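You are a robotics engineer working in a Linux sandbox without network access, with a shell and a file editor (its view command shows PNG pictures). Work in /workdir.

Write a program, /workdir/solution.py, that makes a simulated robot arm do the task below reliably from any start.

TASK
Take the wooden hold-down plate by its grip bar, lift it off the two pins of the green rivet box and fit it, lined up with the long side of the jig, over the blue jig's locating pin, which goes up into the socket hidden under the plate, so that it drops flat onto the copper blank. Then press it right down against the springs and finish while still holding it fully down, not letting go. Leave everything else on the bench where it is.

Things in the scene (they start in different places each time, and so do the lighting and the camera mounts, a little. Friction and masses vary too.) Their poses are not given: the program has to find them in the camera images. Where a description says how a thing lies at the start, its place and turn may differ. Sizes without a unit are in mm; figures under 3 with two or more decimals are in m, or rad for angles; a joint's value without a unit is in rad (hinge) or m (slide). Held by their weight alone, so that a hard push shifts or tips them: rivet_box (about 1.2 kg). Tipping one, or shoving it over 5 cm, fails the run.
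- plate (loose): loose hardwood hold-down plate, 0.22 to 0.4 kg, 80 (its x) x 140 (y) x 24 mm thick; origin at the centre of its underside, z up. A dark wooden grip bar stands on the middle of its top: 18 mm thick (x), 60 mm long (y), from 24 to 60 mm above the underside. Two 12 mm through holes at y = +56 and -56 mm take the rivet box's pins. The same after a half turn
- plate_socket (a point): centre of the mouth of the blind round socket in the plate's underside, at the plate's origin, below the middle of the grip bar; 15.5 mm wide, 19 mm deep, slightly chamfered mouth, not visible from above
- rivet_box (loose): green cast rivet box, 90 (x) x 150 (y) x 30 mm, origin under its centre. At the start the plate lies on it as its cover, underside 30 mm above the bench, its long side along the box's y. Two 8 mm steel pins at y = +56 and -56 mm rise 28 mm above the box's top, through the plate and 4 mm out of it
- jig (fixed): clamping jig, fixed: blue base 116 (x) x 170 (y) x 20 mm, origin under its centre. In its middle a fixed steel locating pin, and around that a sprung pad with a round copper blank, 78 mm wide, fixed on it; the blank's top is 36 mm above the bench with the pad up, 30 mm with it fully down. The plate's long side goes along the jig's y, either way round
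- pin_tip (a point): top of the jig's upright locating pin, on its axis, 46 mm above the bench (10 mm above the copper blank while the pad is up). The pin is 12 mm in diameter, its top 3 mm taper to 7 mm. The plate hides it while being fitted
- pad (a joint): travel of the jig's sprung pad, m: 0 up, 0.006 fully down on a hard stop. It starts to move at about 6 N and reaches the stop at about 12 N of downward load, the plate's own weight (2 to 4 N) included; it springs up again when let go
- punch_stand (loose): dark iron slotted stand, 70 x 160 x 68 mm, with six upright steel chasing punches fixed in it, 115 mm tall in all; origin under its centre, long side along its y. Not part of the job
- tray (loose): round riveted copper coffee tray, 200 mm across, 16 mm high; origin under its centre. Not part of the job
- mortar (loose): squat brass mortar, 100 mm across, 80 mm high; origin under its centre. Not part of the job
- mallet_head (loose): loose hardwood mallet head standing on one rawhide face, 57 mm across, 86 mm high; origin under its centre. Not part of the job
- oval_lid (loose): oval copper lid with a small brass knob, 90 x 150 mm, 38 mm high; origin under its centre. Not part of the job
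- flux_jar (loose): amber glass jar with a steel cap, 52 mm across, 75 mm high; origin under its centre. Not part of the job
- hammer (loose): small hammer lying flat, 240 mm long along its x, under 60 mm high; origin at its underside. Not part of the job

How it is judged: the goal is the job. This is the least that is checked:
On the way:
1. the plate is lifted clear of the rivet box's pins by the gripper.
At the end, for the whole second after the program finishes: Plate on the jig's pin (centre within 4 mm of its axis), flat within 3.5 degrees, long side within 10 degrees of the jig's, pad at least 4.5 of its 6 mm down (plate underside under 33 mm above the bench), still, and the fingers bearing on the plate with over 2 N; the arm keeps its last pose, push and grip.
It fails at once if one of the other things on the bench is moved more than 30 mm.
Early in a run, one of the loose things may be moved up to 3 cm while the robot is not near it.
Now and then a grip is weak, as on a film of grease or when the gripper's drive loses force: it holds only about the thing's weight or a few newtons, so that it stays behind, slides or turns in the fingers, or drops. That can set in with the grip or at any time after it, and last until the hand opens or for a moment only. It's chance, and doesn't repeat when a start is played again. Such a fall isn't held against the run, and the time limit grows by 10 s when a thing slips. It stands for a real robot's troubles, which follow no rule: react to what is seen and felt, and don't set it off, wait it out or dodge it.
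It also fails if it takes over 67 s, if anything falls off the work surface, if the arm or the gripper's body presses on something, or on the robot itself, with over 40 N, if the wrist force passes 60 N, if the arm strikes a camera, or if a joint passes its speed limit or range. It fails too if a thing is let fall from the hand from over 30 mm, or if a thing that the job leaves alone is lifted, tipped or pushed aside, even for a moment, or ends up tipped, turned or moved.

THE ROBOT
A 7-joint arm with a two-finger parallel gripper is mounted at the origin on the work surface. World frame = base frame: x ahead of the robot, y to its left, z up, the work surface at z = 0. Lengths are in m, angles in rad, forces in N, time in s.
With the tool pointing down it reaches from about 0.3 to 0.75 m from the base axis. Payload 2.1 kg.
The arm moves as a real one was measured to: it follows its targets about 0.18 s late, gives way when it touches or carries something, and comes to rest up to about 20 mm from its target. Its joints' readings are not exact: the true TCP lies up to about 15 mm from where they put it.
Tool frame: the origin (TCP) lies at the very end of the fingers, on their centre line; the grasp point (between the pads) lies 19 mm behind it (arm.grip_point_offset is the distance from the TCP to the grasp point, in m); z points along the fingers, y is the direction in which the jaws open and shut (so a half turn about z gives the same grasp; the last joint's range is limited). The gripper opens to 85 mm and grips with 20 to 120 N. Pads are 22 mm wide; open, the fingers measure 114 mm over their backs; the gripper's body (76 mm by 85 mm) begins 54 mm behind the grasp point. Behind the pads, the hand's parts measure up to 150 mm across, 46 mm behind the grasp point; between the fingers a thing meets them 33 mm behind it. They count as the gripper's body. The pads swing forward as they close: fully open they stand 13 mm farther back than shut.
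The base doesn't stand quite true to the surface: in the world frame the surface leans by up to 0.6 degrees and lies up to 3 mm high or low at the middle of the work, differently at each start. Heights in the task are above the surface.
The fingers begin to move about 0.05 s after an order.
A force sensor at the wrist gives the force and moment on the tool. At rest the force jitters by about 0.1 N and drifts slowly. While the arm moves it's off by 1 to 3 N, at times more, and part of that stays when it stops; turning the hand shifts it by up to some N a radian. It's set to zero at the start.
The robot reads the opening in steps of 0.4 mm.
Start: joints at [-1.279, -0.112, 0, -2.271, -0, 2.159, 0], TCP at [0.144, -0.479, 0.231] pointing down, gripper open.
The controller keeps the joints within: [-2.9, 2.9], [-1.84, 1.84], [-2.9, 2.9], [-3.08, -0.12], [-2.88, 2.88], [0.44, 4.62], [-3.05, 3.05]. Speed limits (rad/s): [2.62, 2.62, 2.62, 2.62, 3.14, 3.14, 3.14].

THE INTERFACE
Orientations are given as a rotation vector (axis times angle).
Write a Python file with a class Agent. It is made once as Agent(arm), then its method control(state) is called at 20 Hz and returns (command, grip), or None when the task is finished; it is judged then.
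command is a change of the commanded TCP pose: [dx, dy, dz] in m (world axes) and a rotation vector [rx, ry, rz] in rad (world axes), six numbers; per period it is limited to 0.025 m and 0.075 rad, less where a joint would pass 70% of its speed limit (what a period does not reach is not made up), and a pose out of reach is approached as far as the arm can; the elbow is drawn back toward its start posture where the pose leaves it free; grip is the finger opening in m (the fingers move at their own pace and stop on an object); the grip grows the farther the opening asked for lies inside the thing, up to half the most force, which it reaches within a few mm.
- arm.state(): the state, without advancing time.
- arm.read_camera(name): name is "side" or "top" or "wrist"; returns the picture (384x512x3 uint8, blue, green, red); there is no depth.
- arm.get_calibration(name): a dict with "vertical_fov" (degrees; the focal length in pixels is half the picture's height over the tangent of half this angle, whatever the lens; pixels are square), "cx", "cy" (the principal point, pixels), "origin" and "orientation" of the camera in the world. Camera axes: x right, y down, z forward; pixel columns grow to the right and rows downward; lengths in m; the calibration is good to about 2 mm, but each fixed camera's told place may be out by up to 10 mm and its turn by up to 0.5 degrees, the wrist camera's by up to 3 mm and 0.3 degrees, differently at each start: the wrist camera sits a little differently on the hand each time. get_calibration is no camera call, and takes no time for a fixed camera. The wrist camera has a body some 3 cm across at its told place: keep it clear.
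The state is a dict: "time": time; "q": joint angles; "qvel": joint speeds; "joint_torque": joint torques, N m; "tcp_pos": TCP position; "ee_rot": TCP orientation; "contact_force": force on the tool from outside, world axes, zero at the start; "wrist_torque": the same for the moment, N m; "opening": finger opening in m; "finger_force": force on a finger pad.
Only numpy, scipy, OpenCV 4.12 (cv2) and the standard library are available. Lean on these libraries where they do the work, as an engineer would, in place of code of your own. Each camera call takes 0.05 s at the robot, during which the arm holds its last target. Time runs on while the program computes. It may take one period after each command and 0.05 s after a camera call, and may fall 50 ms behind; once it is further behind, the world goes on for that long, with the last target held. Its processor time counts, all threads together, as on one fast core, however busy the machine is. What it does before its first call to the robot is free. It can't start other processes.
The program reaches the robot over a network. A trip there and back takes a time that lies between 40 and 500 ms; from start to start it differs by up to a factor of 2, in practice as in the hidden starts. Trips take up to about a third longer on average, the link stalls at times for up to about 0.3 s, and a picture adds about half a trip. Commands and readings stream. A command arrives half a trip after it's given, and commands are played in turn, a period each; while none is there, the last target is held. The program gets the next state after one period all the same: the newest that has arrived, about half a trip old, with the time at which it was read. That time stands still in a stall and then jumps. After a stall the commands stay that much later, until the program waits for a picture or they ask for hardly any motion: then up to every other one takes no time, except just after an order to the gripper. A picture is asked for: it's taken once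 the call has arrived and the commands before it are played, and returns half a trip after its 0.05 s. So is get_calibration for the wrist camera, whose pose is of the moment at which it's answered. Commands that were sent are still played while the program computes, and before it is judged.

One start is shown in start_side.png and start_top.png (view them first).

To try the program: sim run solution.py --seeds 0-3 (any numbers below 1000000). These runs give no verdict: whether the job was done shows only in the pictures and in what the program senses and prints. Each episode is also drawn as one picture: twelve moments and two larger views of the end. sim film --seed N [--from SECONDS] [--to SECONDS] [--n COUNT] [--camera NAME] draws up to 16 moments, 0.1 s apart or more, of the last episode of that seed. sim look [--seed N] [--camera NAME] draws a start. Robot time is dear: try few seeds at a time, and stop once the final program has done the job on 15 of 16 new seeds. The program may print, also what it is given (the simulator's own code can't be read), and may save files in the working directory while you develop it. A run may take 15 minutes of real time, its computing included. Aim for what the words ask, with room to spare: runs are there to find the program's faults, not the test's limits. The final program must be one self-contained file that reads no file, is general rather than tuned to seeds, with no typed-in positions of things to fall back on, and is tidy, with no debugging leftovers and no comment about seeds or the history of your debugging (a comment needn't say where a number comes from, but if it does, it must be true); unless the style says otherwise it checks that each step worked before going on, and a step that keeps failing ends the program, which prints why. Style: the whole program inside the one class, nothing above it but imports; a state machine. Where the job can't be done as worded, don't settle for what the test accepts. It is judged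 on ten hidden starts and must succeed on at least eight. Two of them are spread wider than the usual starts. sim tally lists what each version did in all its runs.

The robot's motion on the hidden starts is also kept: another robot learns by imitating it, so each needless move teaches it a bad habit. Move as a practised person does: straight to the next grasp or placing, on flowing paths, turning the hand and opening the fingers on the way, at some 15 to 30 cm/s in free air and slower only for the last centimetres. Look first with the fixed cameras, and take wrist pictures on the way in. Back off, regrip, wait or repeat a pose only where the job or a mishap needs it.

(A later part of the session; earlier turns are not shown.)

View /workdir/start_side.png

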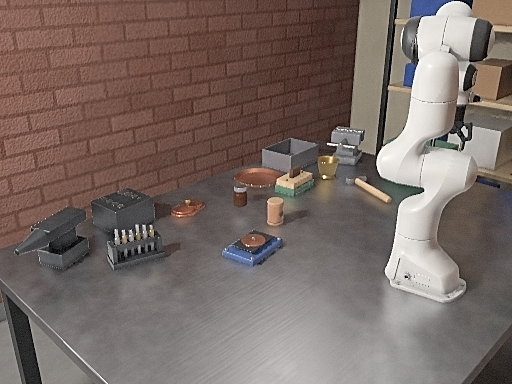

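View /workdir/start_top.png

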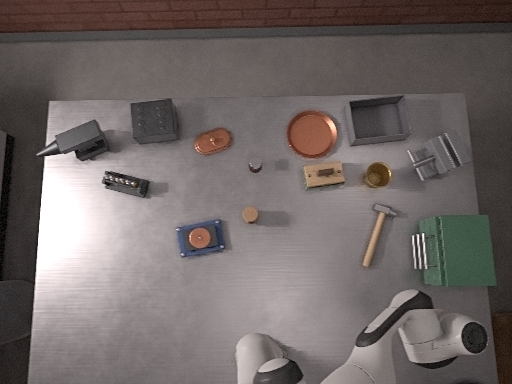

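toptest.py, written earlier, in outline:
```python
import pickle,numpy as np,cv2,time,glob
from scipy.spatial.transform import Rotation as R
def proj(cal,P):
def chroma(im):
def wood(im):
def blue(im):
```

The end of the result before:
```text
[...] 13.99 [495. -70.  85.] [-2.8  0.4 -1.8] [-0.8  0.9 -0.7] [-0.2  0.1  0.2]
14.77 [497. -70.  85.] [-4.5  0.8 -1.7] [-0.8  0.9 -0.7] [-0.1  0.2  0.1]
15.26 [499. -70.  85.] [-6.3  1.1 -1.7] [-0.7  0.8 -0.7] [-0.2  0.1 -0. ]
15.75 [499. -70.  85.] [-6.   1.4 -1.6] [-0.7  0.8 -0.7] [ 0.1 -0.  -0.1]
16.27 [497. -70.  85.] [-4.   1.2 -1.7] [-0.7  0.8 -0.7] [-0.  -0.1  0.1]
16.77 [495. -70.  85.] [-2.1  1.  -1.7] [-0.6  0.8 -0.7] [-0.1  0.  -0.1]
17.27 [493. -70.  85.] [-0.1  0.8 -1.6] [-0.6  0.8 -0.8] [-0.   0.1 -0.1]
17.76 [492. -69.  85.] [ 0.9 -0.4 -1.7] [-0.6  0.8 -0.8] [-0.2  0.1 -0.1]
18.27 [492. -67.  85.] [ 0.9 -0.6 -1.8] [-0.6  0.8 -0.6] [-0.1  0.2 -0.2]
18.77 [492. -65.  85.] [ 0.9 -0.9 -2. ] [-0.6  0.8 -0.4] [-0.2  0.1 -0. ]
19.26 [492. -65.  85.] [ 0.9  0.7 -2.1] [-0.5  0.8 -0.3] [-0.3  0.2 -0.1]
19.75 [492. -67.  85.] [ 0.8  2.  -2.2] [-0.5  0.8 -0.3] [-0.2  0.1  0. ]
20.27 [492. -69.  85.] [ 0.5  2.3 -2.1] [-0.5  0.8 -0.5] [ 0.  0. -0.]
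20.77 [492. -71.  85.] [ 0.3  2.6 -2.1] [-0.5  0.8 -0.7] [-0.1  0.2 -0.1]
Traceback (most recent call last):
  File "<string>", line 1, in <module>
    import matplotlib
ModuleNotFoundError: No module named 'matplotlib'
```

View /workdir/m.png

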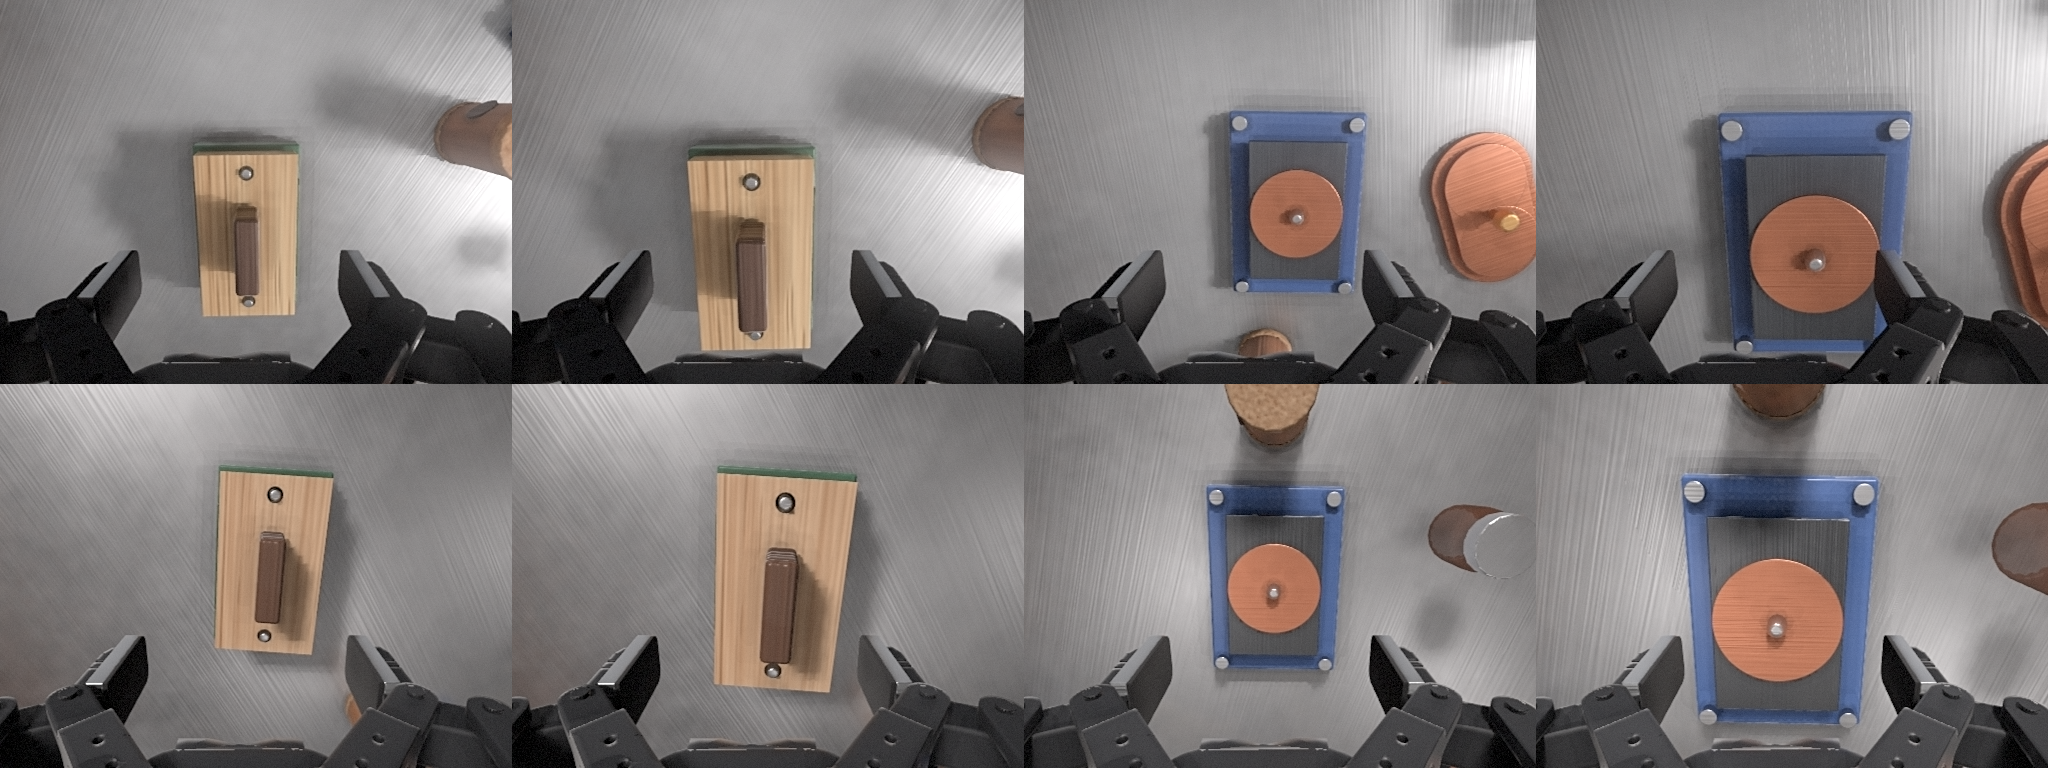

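```bash
cd /workdir; cat > kin.py <<'E'
import numpy as np
from scipy.spatial.transform import Rotation as R
DH=[(0,.333,0),(0,0,-1),(0,.316,1),(.0825,0,1),(-.0825,.384,-1),(0,0,1),(.088,0,1)]
def frames(q):
    T=np.eye(4);F=[]
    for (a,d,s),t in zip(DH,q):
        ca,sa=1-abs(s),s;c,n=np.cos(t),np.sin(t)
        T=T@np.array([[c,-n,0,a],[n*ca,c*ca,-sa,-sa*d],[n*sa,c*sa,ca,ca*d],[0,0,0,1]]);F.append(T)
    return F
def jac(q,p):
    return np.array([np.r_[np.cross(T[:3,2],p-T[:3,3]),T[:3,2]] for T in frames(q)]).T
E
cat > j.py <<'E'
import pickle
from kin import *
np.set_printoptions(precision=1,suppress=True,linewidth=200)
for k in (0,1):
    log,pics,top=pickle.load(open(f'd/p1_{k}.pkl','rb'))
    st=log[50][0];T=frames(st['q'])[-1];print(T[:3,:3].T@(st['tcp_pos']-T[:3,3])*1e3,T[:3,:3].T@R.from_rotvec(st['ee_rot']).as_matrix())
    for st,p,r in log[:230:3 if k==0 else 6]:
        e=np.r_[p-st['tcp_pos'],(R.from_rotvec(r)*R.from_rotvec(st['ee_rot']).inv()).as_rotvec()]
        print('%.2f'%st['time'],np.linalg.pinv(jac(st['q'],st['tcp_pos']))@e*1e3,(st['qvel']*1e3).astype(int),'%.3f'%st['q'][2])
    for p in pics: print(p[2]['time'],p[3]['time'])
E
python3 j.py
```

```text
[ -0.   -0.  280.4] [[ 1.  0. -0.]
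 [-0.  1. -0.]
 [ 0.  0.  1.]]
0.00 [ 0.6 -1.3  0.7 -1.8  0.1  0.5  0.8] [-1  0  1  1  1  2  0] 0.000
0.49 [  9.  -20.1  10.2 -27.3   1.4   7.3  11.8] [ 0  1  0  2 -1  0  0] -0.000
0.64 [ 25.8 -58.1  29.2 -78.4   4.1  21.3  34.4] [ 15   1   4 -19   0   0   0] 0.000
0.78 [  45.8 -109.9   52.  -142.4    9.2   40.7   66.4] [ 71 -11  65 -96  -1   1  -1] 0.005
0.94 [  60.8 -152.4   68.6 -188.1   21.4   57.1   91.8] [ 172 -166  157 -281    0   65  191] 0.024
1.09 [  74.4 -170.9   83.  -206.9   36.6   62.8  105.5] [ 253 -303  228 -401   74   90  282] 0.053
1.24 [  88.2 -167.7   97.  -201.4   52.4   62.9  117.1] [ 307 -348  265 -434  124   94  327] 0.091
1.39 [ 101.9 -148.8  110.4 -177.8   67.    59.9  128.6] [ 377 -327  307 -416  174  103  386] 0.134
1.54 [ 110.6 -116.2  118.6 -139.1   76.6   55.1  136. ] [ 447 -258  342 -346  198  112  450] 0.183
1.69 [113.3 -76.3 122.3 -95.5  80.8  51.  140. ] [ 412 -155  305 -228  162  105  425] 0.233
1.84 [108.5 -37.7 123.3 -55.8  75.   48.9 142.5] [ 438  -39  305 -122  158  119  458] 0.279
1.99 [ 88.5  -1.1 109.6 -19.   58.2  44.6 130. ] [432   1 299 -53 106 114 492] 0.325
2.14 [ 59.   32.   83.6   9.2  38.6  39.8 103.1] [378  18 238   2  34  89 448] 0.366
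2.29 [28.3 44.2 48.  22.7 22.3 28.5 64.9] [306  78 140  -1   0 121 348] 0.395
2.44 [ 5.3 35.9 16.6 25.5 10.  13.2 31. ] [227 102  23   4   0  97 203] 0.407
2.60 [-5.  23.8  2.  23.3  2.9  4.2 15.4] [ 82  65 -15  21   0  29  63] 0.407
2.73 [-6.9 18.9  1.  21.1 -1.5  2.8 14.6] [ 101   28 -114   11    0    2    7] 0.398
2.89 [-7.3 18.   5.  19.9 -8.4  3.5 19.6] [ 113   10 -135    0   -5    0    6] 0.377
3.03 [ -7.4  18.5   6.6  19.7 -11.3   4.3  21.5] [ 123   10 -125    1  -43    0   36] 0.358
3.19 [ -7.6  18.8   6.3  19.5 -11.7   4.8  21.2] [ 119   11 -115    0  -48    2   39] 0.339
3.34 [ -7.7  20.4   6.4  18.3 -12.    7.6  21.1] [ 111   11 -114    0  -46    2   33] 0.322
3.77 [ -8.8  41.2  10.4   6.1 -15.5  41.   24.6] [  9   1 -13   0  -1   2   0] 0.291
3.91 [-10.7  72.3  15.2 -11.8 -18.9  88.2  28.1] [ 68  57 -63   0 -47  75  42] 0.285
4.06 [-11.   83.5  15.4 -24.1 -20.4 107.6  28.6] [ 73 201 -62 -22 -73 240  63] 0.275
4.22 [ -8.5  55.6  10.2 -14.5 -18.5  70.   26.1] [ 68 291 -66 -76 -81 335  60] 0.265
4.37 [ -5.5  17.5   6.   -3.4 -14.9  27.3  23.6] [ 74 230 -78 -29 -54 200  36] 0.255
4.52 [ -3.9  -3.5   4.9  -2.4 -13.6  11.8  23.5] [ 77  56 -84   0 -25  32  14] 0.242
4.66 [ -3.9  -4.8   4.8  -2.4 -13.8  10.8  23.5] [ 76  -2 -75   1 -21   2  16] 0.231
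4.80 [ -4.2  -4.3   4.4  -2.5 -13.9  10.8  23. ] [ 74  -1 -72   1 -21   0  17] 0.221
4.96 [ -4.3  -4.    4.3  -2.5 -13.9  10.9  22.9] [ 68   0 -70   0 -21   0  15] 0.209
5.09 [ -4.3  -3.6   4.3  -2.5 -13.9  11.   22.9] [ 64   0 -69   0 -20   0  12] 0.200
5.50 [ -3.8 -11.9   3.8   0.  -12.5  -0.3  22. ] [ 18   0 -17   1  -3   0   1] 0.177
5.66 [ -2.  -48.8   1.7  10.5  -7.1 -47.4  18.1] [ 23   1 -24   2  -3  -1   2] 0.175
5.80 [  -0.5  -92.5   -0.5   23.    -2.5 -104.1   14.9] [ 52 -19 -53   5   0  -1   0] 0.169
5.95 [  -0.7 -106.3   -1.1   27.8   -2.8 -128.1   15. ] [  59 -156  -67   88    2 -241    0] 0.160
6.11 [  0.5 -64.6   6.9  17.9  -5.9 -77.5  31.6] [  54 -259  -61  118    0 -351    0] 0.150
6.25 [ 12.5 -17.1  38.   19.3  -0.4 -36.8 100. ] [  50 -188  -46   39   -2 -173    8] 0.141
6.40 [ 31.9  18.2  83.   37.9  10.7 -24.2 197.7] [121 -11  -1   3  -1   1 249] 0.139
6.55 [ 50.1  51.4 123.7  69.1  20.  -22.3 287. ] [199   5 131  33   0   0 584] 0.145
6.70 [ 57.3  97.5 148.1 110.5  21.3 -23.1 349.4] [248 115 287 160  -2   0 902] 0.178
6.85 [ 53.7 142.6 154.5 154.2   2.4 -27.5 388.8] [ 278  272  342  304    0    1 1092] 0.227
6.99 [ 49.1 180.5 149.7 195.6 -37.2 -35.4 421.5] [ 294  406  323  430  -44   -9 1186] 0.275
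7.14 [ 51.1 204.5 121.9 226.6 -75.7 -48.5 419.7] [ 329  511  245  557 -206  -65 1271] 0.318
7.29 [ 61.9 210.3  80.9 241.  -95.4 -62.7 384. ] [ 379  572  130  649 -267 -119 1222] 0.347
7.45 [ 69.5 187.9  36.7 227.4 -88.7 -71.1 305.3] [ 415  581    9  686 -248 -167 1054] 0.359
7.61 [ 61.  141.3   6.4 183.7 -64.9 -67.  205.8] [ 342  525   -3  650 -178 -182  813] 0.359
7.75 [ 36.5  83.2  -7.1 118.4 -39.6 -51.2 110.4] [ 323  413  -92  529  -98 -159  542] 0.352
7.90 [ 13.3  32.7  -9.9  57.6 -22.  -33.9  44.9] [ 220  239 -128  309   -9  -91  216] 0.335
8.05 [  5.6   9.3  -8.2  29.7 -14.4 -25.6  25.4] [ 114   65 -129   89    0  -26   16] 0.316
8.20 [  5.3   4.8  -4.7  23.5  -8.4 -23.   21.2] [  90    0 -116   20    0   -9   -1] 0.297
8.35 [  4.3   3.7  -2.4  21.4  -3.  -22.   17.5] [  99    0 -104    9    0   -1   -1] 0.280
8.50 [  2.4   2.7  -1.2  20.3   2.4 -21.7  13.9] [ 97   0 -98   4  -1   0  -1] 0.265
8.65 [  0.5   1.7  -0.2  19.5   7.4 -21.4  10.5] [ 90   1 -94   2   1  -1   0] 0.250
9.03 [ -2.    5.9   1.7  14.1  14.9 -11.3   5. ] [ 32   0 -31   3   1  -2  -1] 0.221
9.18 [-0.2 30.1 -1.1 -1.7  7.4 28.1 10.1] [ 30   1 -35   0   9  -1   0] 0.217
9.32 [  1.6  56.8  -3.6 -20.2   0.1  75.5  14.7] [ 75  53 -79  -2   0   1   0] 0.209
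9.47 [  1.3  58.8  -4.2 -28.2  -1.1  96.   15.5] [ 89 200 -96 -18   0 186   0] 0.195
9.62 [ -0.3  27.1  -2.  -18.    3.7  58.   11.8] [ 82 260 -94 -48   0 285   1] 0.181
9.78 [ -2.   -6.2   1.  -12.6   8.7  24.8   8.2] [ 64 163 -76   0   0 130   2] 0.168
9.93 [ -3.5 -17.8   3.1 -12.8  12.6  16.2   5.6] [ 55  -3 -59  -1   0   0  -1] 0.158
10.07 [ -4.7 -18.1   3.8 -12.8  14.7  15.1   3.2] [ 54   0 -52   0  20   7  -1] 0.150
10.22 [ -5.6 -18.5   4.1 -12.9  15.3  14.7   0.6] [ 51   1 -52   0  23   4   0] 0.142
10.38 [ -6.2 -18.9   4.5 -12.9  15.6  14.5  -1.8] [ 48  -1 -49   0  23   3   1] 0.135
10.53 [ -6.7 -19.2   4.9 -13.   15.8  14.3  -4.2] [ 43   0 -46  -1  20   3   0] 0.127
10.92 [ -7.3 -13.4   5.1 -14.7  15.4  21.8  -7.5] [ 7  0 -6  0  1  1  0] 0.114
11.07 [ -6.4   0.7   4.1 -18.1  12.9  38.9  -6.2] [ 25  -2 -28   0  11   6   0] 0.112
11.22 [ -6.   14.5   3.4 -21.4  11.4  54.6  -6. ] [ 36   3 -40  -4  11  26   1] 0.107
11.36 [ -6.4  17.4   3.7 -19.8  12.   53.5  -7.2] [ 41  55 -43 -29   6  99  -1] 0.101
11.52 [ -7.6   4.5   5.1 -14.5  14.1  35.3  -9.5] [ 35  98 -41 -17   5 109  -1] 0.094
11.65 [ -8.3  -7.1   6.3 -13.5  15.3  24.4 -11.1] [ 32  62 -34   0  12  50  -1] 0.089
11.82 [ -8.8 -11.3   7.  -13.6  15.6  21.3 -12.9] [ 27  -2 -29   2  16   5   0] 0.084
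11.97 [ -9.2 -11.4   7.1 -13.6  15.6  20.8 -14.4] [ 27   0 -26   0  12   2  -1] 0.079
12.12 [ -9.6 -11.5   7.4 -13.6  15.7  20.7 -15.9] [ 24   1 -26   0  13   0   0] 0.076
12.27 [ -9.9 -11.7   7.7 -13.6  15.9  20.6 -17.3] [ 25   0 -24   0  12   1   0] 0.072
12.42 [-10.5  -9.4   7.7  -9.8  16.   19.1 -19.1] [ 21   0 -20   0   9   1   0] 0.068
12.82 [-11.4  -7.2   7.9  -6.   16.3  17.5 -21.8] [ 2  0 -2  0  0  1  0] 0.062
12.96 [-11.3  -7.2   8.2  -6.   16.3  17.4 -22.2] [  9   0 -16   1   6   1   0] 0.061
3.3417 3.5333
5.2167 5.3667
8.75 8.9083
10.575 10.725
12.4167 12.575
[ -0.    0.  280.4] [[ 1.  0. -0.]
 [-0.  1. -0.]
 [ 0.  0.  1.]]
0.00 [ 0.2 -1.   0.3 -1.2  0.   0.2  1. ] [-2  0 -1  0  1  3  0] 0.000
0.68 [ 10.6 -46.4  15.1 -56.5   2.2  10.5  46. ] [ 1  0  1 -9  0 -1 -1] 0.000
0.97 [  29.  -142.5   41.3 -160.6   10.6   33.   129.2] [  60 -102   72 -175    0   -1  218] 0.008
1.27 [  43.1 -207.1   65.1 -224.4   38.6   44.9  178.1] [ 133 -386  161 -414   59   17  435] 0.044
1.57 [  65.  -238.3   97.  -235.1   77.7   31.   219.1] [ 229 -504  246 -499  179    0  591] 0.106
1.88 [ 103.5 -239.1  130.  -194.7  125.9  -11.7  254.6] [ 405 -530  341 -460  319    0  781] 0.196
2.18 [ 146.4 -189.3  164.  -117.6  164.8  -40.9  298.3] [ 554 -427  451 -271  429 -113  958] 0.314
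2.48 [142.5 -71.6 190.8 -16.6 167.1 -22.2 323.5] [ 542 -140  551  -20  438  -19 1055] 0.466
2.78 [ 69.1  70.9 205.4  94.6 130.6  23.5 310.9] [ 392   27  516  160  231   26 1059] 0.629
3.07 [-29.9 173.3 214.7 163.   68.3  48.2 284.4] [ 208  452  443  368    2  228 1038] 0.762
3.38 [-96.1 176.7 191.8 162.  -37.2  42.5 239.1] [   4  631  369  442 -401  207  995] 0.894
3.68 [-92.6 166.8 142.6 125.4 -99.1  29.7 199.6] [  28  632  202  383 -630  112  910] 0.984
3.98 [-24.5  97.5  40.1  59.7 -72.3  14.1 100.8] [ 226  479  -89  257 -451   16  566] 0.998
4.27 [ -2.9  21.    2.3  16.4 -22.2  11.9  29.5] [ 317  111 -322   46  -45    0   46] 0.927
4.58 [ -0.9  14.    2.3  13.6 -21.1  11.9  28.6] [ 303    0 -296   -1  -10   -2   12] 0.830
4.88 [ -1.4  15.    1.5  13.6 -21.1  12.   27.6] [ 267    5 -267    1  -10    0    7] 0.746
5.44 [ -1.   47.2   3.9  -2.7 -47.   56.6  47.2] [ 74   7 -78   0  -9   0   4] 0.648
5.74 [  0.8  76.6   1.1 -25.2 -64.4 102.4  59.1] [ 217  218 -209  -16 -166  208  126] 0.600
6.03 [  3.5   7.6  -2.7  -9.2 -25.2  34.7  31.8] [ 195  195 -210  -13  -57  142   29] 0.536
6.33 [  3.1 -11.7  -1.5  -9.  -16.1  22.6  26.1] [ 176    2 -167    0    0    9    0] 0.480
6.64 [  1.7 -13.5  -1.4  -9.   -9.9  21.   21.6] [ 153    0 -154    0    0    5    1] 0.431
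7.22 [ -0.1 -31.9   1.1  -4.7   7.3  -0.1   9.5] [ 14   0 -16  -1   0   1   0] 0.364
7.52 [ -3.7 -99.2   7.4  14.2  47.7 -86.2 -19.2] [ 104  -72 -103   20   -1    0    0] 0.347
7.83 [-10.7 -60.2  -6.7  -7.6  37.2 -40.  -63.6] [ 117 -229 -106   86   58 -270   -1] 0.314
8.12 [ -61.   -82.5  -64.2  -86.6   49.2   13.6 -320.5] [  17  -11 -191   -6    0  -21 -441] 0.277
8.42 [ -94.6 -112.  -108.4 -119.9   36.2   30.  -486.5] [ -154  -121  -408  -164     1     1 -1219] 0.176
8.72 [ -86.9  -49.7 -116.   -50.5    1.8   25.2 -470.2] [ -271   -65  -446   -63     2     0 -1512] 0.041
9.03 [ -56.6   13.9  -77.6   23.    -3.1   10.9 -329.2] [ -247     0  -312     0     0    27 -1232] -0.078
9.32 [ -9.3  27.2 -15.4  33.3   7.3   2.4 -90.9] [-154   68  -97   91    0    0 -580] -0.141
9.62 [ -0.4  11.7  -2.2  18.3   8.8   2.  -30.5] [  0  21  10  14   0   0 -14] -0.146
9.93 [ -2.4  10.4  -4.1  17.5   8.8   1.9 -30. ] [-25   0  37   1   0   0   0] -0.141
10.21 [ -2.4  12.4  -4.2  16.3   9.6   5.1 -30.6] [-43  -1  39   0  -2   0   0] -0.130
10.83 [ -2.4  72.2  -5.1 -18.1  18.3  98.9 -36.6] [-24  40  25   0  -1  50   0] -0.114
11.14 [ -4.2  57.8  -2.2 -20.3  25.9  82.7 -39.6] [-33 321  32 -77  -1 376  -8] -0.105
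11.44 [ -7.1 -12.    1.2  -6.6  26.7  11.1 -40. ] [-28  67  29   0   0  48   0] -0.095
11.74 [ -7.  -14.1   1.3  -6.6  25.8   8.8 -39.3] [-26  -1  25   0   0   0   1] -0.087
12.03 [ -6.9 -14.1   1.2  -6.6  24.8   8.8 -38.7] [-23   0  24   0   0   0   0] -0.080
12.60 [ -7.    5.6   1.3 -10.8  25.5  32.7 -38.8] [-5  0  5  0 -2  0  0] -0.072
12.91 [ -7.6  32.9   2.1 -14.8  27.8  58.6 -40.1] [-20  70  21 -29   0 119   0] -0.067
4.9833 5.1583
6.8333 7.0333
10.2083 10.4583
12.1417 12.325
13.9917 14.1667
```

```bash
cd /workdir; cat > cs.py <<'E'
from toptest import *
np.set_printoptions(precision=2,suppress=True,linewidth=200)
for f in sorted(glob.glob('tops/*.png')):
    im=cv2.imread(f);L=np.log(im.astype(np.float32)+6)
    ab=np.dstack([L[...,2]-L[...,1],L[...,1]-L[...,0]])
    w=np.median(ab[120:330,70:430].reshape(-1,2),0);ab-=w
    wd=wood(im);wd[:,358:]=0
    out=[w]
    for m,z,o,i in((wd,.054,(.04,.07),(.009,.03)),(blue(im),.02,(.058,.085),(.04,.06))):
        _,x,y,t=search(cal,m,z,o,i)
        P=np.array([(s*.026,v) for s in(-1,1) for v in np.linspace(-.05,.05,9)]) if z>.03 else np.array([(v,s*.073) for s in(-1,1) for v in np.linspace(-.03,.03,9)])
        P=P@np.array([[np.cos(t),np.sin(t)],[-np.sin(t),np.cos(t)]])+[x,y]
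        uv=proj(cal,np.c_[P,P[:,0]*0+z]).round().astype(int)
        out+=[np.median(ab[uv[:,1],uv[:,0]],0),np.median(im[uv[:,1],uv[:,0]],0)]
    print(f,*out)
I=[]
for k in (0,1):
    log,pics,top=pickle.load(open(f'd/p1_{k}.pkl','rb'))
    I.append(np.hstack([cv2.resize(p[0][60:370,140:400],None,fx=3,fy=3,interpolation=cv2.INTER_CUBIC) for p in (pics[1],pics[4])]))
cv2.imwrite('m.png',np.vstack(I))
E
python3 cs.py
```

View /workdir/m.png

```text
tops/t100.png [0.06 0.  ] [0.12 0.21] [ 82.5 103.5 128.5] [-0.1  -0.22] [70.5 56.5 54. ]
tops/t101.png [0.04 0.01] [0.18 0.22] [ 73.5  94.5 119. ] [-0.14 -0.29] [77.5 57.5 51.5]
tops/t102.png [0.05 0.  ] [0.13 0.19] [106.  129.5 156. ] [-0.13 -0.26] [81.5 61.5 56. ]
tops/t103.png [0.05 0.04] [0.14 0.2 ] [115.5 148.5 181. ] [-0.16 -0.29] [116.   88.5  79. ]
tops/t104.png [ 0.04 -0.01] [0.13 0.21] [109.5 136.  162.5] [-0.16 -0.3 ] [78.5 56.  49.5]
tops/t105.png [0.01 0.02] [0.18 0.16] [123.5 146.5 179. ] [-0.15 -0.31] [75. 55. 47.]
tops/t106.png [ 0.02 -0.02] [0.19 0.22] [ 99.  122.  150.5] [-0.1  -0.18] [99.  80.5 73.5]
tops/t107.png [ 0.02 -0.01] [0.2  0.24] [ 79.  101.  127.5] [-0.09 -0.22] [62.  47.5 43.5]
tops/t108.png [ 0.03 -0.02] [0.16 0.25] [ 95. 120. 146.] [-0.17 -0.29] [77.  55.5 47. ]
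tops/t109.png [ 0.04 -0.03] [0.16 0.23] [103.  126.  154.5] [-0.09 -0.18] [102.   80.5  76. ]
tops/t110.png [0.01 0.  ] [0.19 0.18] [ 87.  107.  132.5] [-0.15 -0.29] [84.5 62.5 53.5]
tops/t111.png [0.05 0.  ] [0.15 0.21] [118.  147.  181.5] [-0.17 -0.27] [86.5 65.  57. ]
tops/t112.png [0.05 0.02] [0.2  0.21] [ 98. 125. 162.] [-0.17 -0.31] [74.5 56.  49. ]
tops/t113.png [ 0.04 -0.01] [0.12 0.2 ] [115. 141. 167.] [-0.14 -0.26] [91.  68.5 61. ]
tops/t114.png [0.04 0.02] [0.16 0.22] [ 91.  118.5 145. ] [-0.21 -0.31] [87.  63.5 53.5]
tops/t115.png [ 0.04 -0.01] [0.14 0.24] [ 92. 116. 141.] [-0.07 -0.15] [95.  81.5 78.5]
tops/t116.png [0.06 0.  ] [0.11 0.16] [120.5 143.  170.5] [-0.13 -0.24] [99. 76. 71.]
tops/t117.png [0.04 0.01] [0.16 0.2 ] [ 89.  112.5 139. ] [-0.16 -0.29] [72. 52. 45.]
tops/t118.png [ 0.04 -0.01] [0.16 0.25] [ 88. 113. 140.] [-0.14 -0.23] [94.  73.  66.5]
tops/t119.png [ 0.04 -0.03] [0.12 0.23] [ 90.5 111.  131. ] [-0.19 -0.28] [64.5 47.  39.5]
tops/t120.png [ 0.04 -0.01] [0.13 0.2 ] [110.5 135.5 162. ] [-0.18 -0.3 ] [69. 49. 42.]
tops/t121.png [0.05 0.02] [0.14 0.17] [116.  142.  173.5] [-0.12 -0.24] [88.  70.  63.5]
tops/t122.png [0.01 0.02] [0.17 0.14] [ 98.5 116.  139.5] [-0.09 -0.27] [81.5 63.  57.5]
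tops/t123.png [0.02 0.02] [0.17 0.18] [106. 131. 159.] [-0.11 -0.25] [100.5  78.5  70.5]
tops/t124.png [ 0.05 -0.01] [0.14 0.24] [ 93.  119.  147.5] [-0.16 -0.25] [98.5 75.5 68.5]
tops/t125.png [ 0.04 -0.02] [0.14 0.19] [100. 120. 144.] [-0.12 -0.23] [85. 65. 60.]
tops/t126.png [ 0.06 -0.02] [0.16 0.24] [ 69.5  88.5 111.5] [-0.18 -0.27] [53.5 39.  35. ]
tops/t127.png [ 0.04 -0.02] [0.16 0.18] [109. 130. 159.] [-0.13 -0.24] [87.5 66.  59.5]
tops/t128.png [ 0.04 -0.01] [0.16 0.25] [ 78.  99. 125.] [-0.16 -0.27] [97.5 72.5 64. ]
tops/t129.png [ 0.03 -0.03] [0.14 0.23] [ 96. 119. 142.] [-0.17 -0.26] [81.5 58.5 50. ]
tops/t130.png [0.01 0.01] [0.17 0.18] [ 82. 100. 121.] [-0.14 -0.27] [75.5 57.5 49.5]
tops/t131.png [ 0.05 -0.01] [0.19 0.22] [109.  136.5 175. ] [-0.17 -0.29] [73.5 52.  46. ]
tops/t132.png [0.04 0.  ] [0.17 0.26] [ 78.5 102.5 128.5] [-0.13 -0.25] [97.5 75.  67. ]
tops/t133.png [ 0.06 -0.02] [0.12 0.22] [105.  130.  155.5] [-0.2  -0.31] [74.  51.  43.5]
tops/t134.png [0.01 0.01] [0.16 0.16] [117.  140.5 168. ] [-0.14 -0.24] [108.5  85.5  75.5]
tops/t135.png [ 0.03 -0.02] [0.18 0.19] [123.  143.5 177. ] [-0.13 -0.28] [93.  69.  60.5]
tops/t136.png [0.04 0.03] [0.14 0.18] [ 96.  121.  146.5] [-0.16 -0.31] [80.5 58.5 50.5]
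tops/t137.png [ 0.05 -0.01] [0.15 0.2 ] [105.  129.  160.5] [-0.2  -0.29] [93.5 68.  58. ]
tops/t138.png [ 0.04 -0.01] [0.15 0.22] [ 98. 123. 149.] [-0.08 -0.17] [93. 76. 72.]
tops/t139.png [ 0.04 -0.01] [0.15 0.21] [114. 141. 174.] [-0.13 -0.22] [89. 70. 64.]
```

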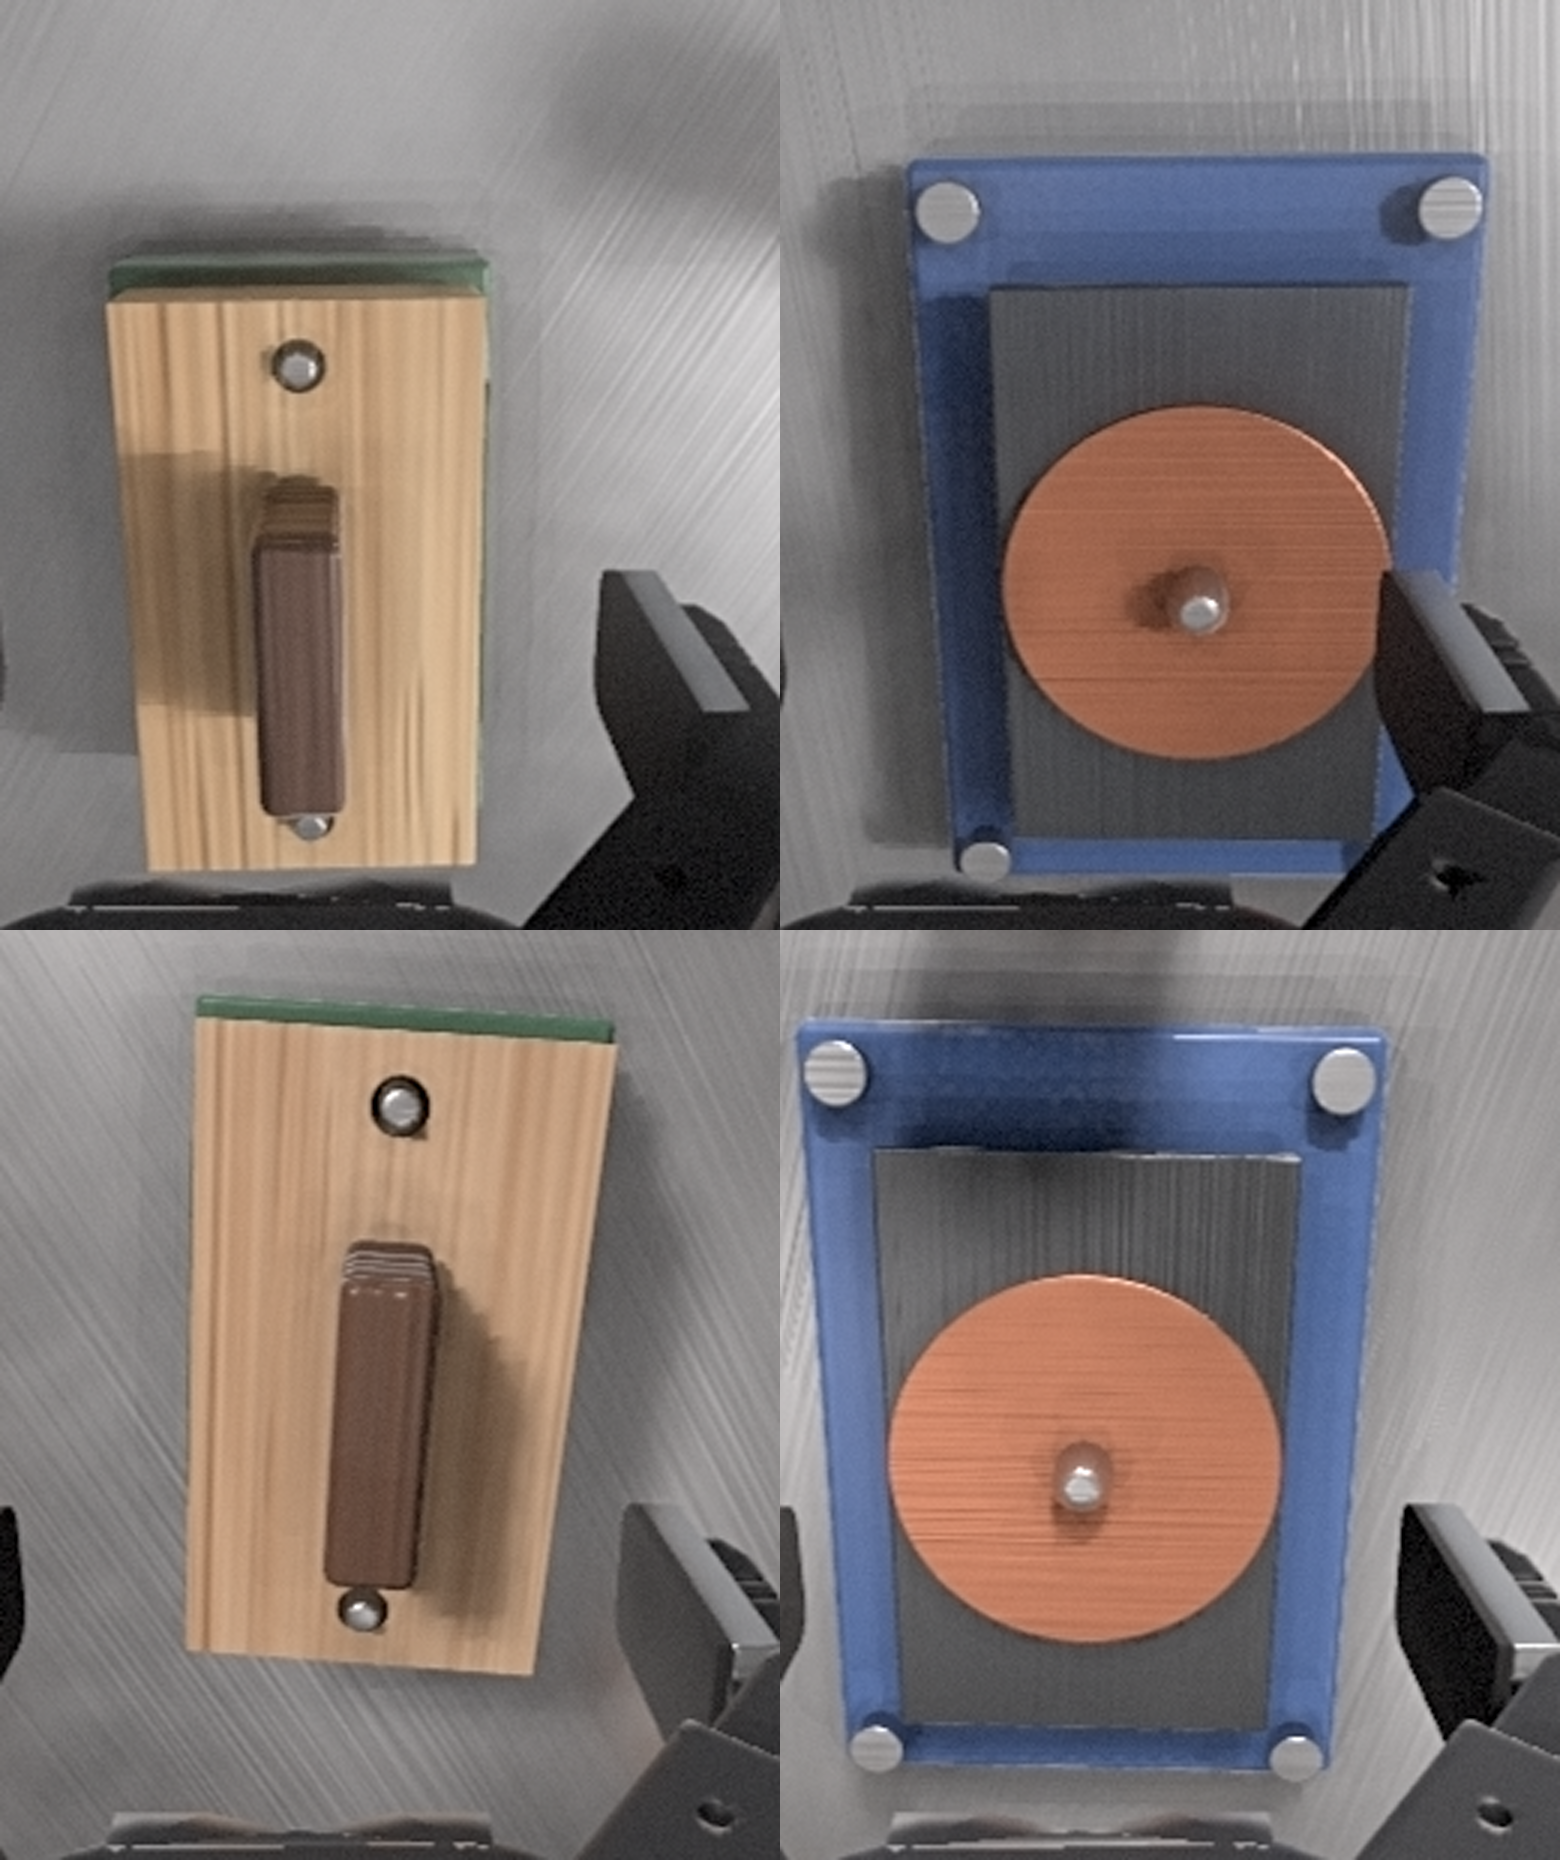

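```bash
cd /workdir; cat > j2.py <<'E'
import pickle
from kin import *
np.set_printoptions(precision=1,suppress=True,linewidth=200)
for k in (0,1):
  log,pics,top=pickle.load(open(f'd/p1_{k}.pkl','rb'))
  for lag in (2,3,4):
    E=[];V=[];A=[]
    for i in range(6,len(log)-1):
        st=log[i][0];_,p,r=log[i-lag]
        if st['time']-log[i-6][0]['time']>.35: continue
        e=np.r_[p-st['tcp_pos'],(R.from_rotvec(r)*R.from_rotvec(st['ee_rot']).inv()).as_rotvec()]
        J=jac(st['q'],st['tcp_pos']);P=np.linalg.pinv(J)
        E.append(P@e*1e3);V.append(st['qvel']);A.append((log[i+1][0]['qvel']-log[i-1][0]['qvel'])*10)
    E,V,A=map(np.array,(E,V,A))
    for j in (1,3,5,6):
        m=abs(V[:,j])>.015
        X=np.c_[V[m,j],A[m,j],np.sign(V[m,j]),np.ones(m.sum())];c=np.linalg.lstsq(X,E[m,j],rcond=None)[0]
        print(k,lag,j+1,c,'%.1f'%np.std(X@c-E[m,j]),m.sum())
E
python3 j2.py
```

```text
0 2 2 [250.6  27.2  16.8 -16.4] 15.4 113
0 2 4 [269.1  22.2  13.7  -6.4] 13.4 94
0 2 6 [151.2  19.6  27.7  -4.9] 7.3 102
0 2 7 [218.8  15.2  20.8  -7.8] 10.3 105
0 3 2 [214.3  20.3  15.2 -14.8] 12.7 113
0 3 4 [226.8  14.1  12.5  -4.2] 10.8 94
0 3 6 [138.   13.9  24.9  -5.3] 6.0 102
0 3 7 [169.8   7.7  21.7  -7.6] 8.1 105
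0 4 2 [174.8  13.7  13.8 -13.5] 11.0 113
0 4 4 [181.9   6.9  11.5  -2.3] 9.3 94
0 4 6 [112.6   7.9  23.1  -5.6] 5.2 102
0 4 7 [119.3   2.2  22.8  -7.3] 6.5 105
1 2 2 [230.6  23.3  25.3 -25.3] 13.6 142
1 2 4 [302.4  22.6  10.7 -11.8] 12.9 123
1 2 6 [156.2  18.5  16.1   2.3] 11.8 92
1 2 7 [182.9  21.2  43.4 -18.3] 12.3 113
1 3 2 [199.6  17.7  22.2 -21.2] 11.3 142
1 3 4 [252.5  14.4  10.2  -9.1] 11.1 123
1 3 6 [141.3  12.8  13.9   1.9] 10.3 92
1 3 7 [143.5  12.4  38.8 -15.1] 9.9 113
1 4 2 [166.8  12.2  19.2 -17.9] 10.0 142
1 4 4 [203.    7.    9.4  -7.1] 9.9 123
1 4 6 [116.8   7.   12.4   1.8] 8.8 92
1 4 7 [101.7   5.4  35.2 -12. ] 8.0 113
```

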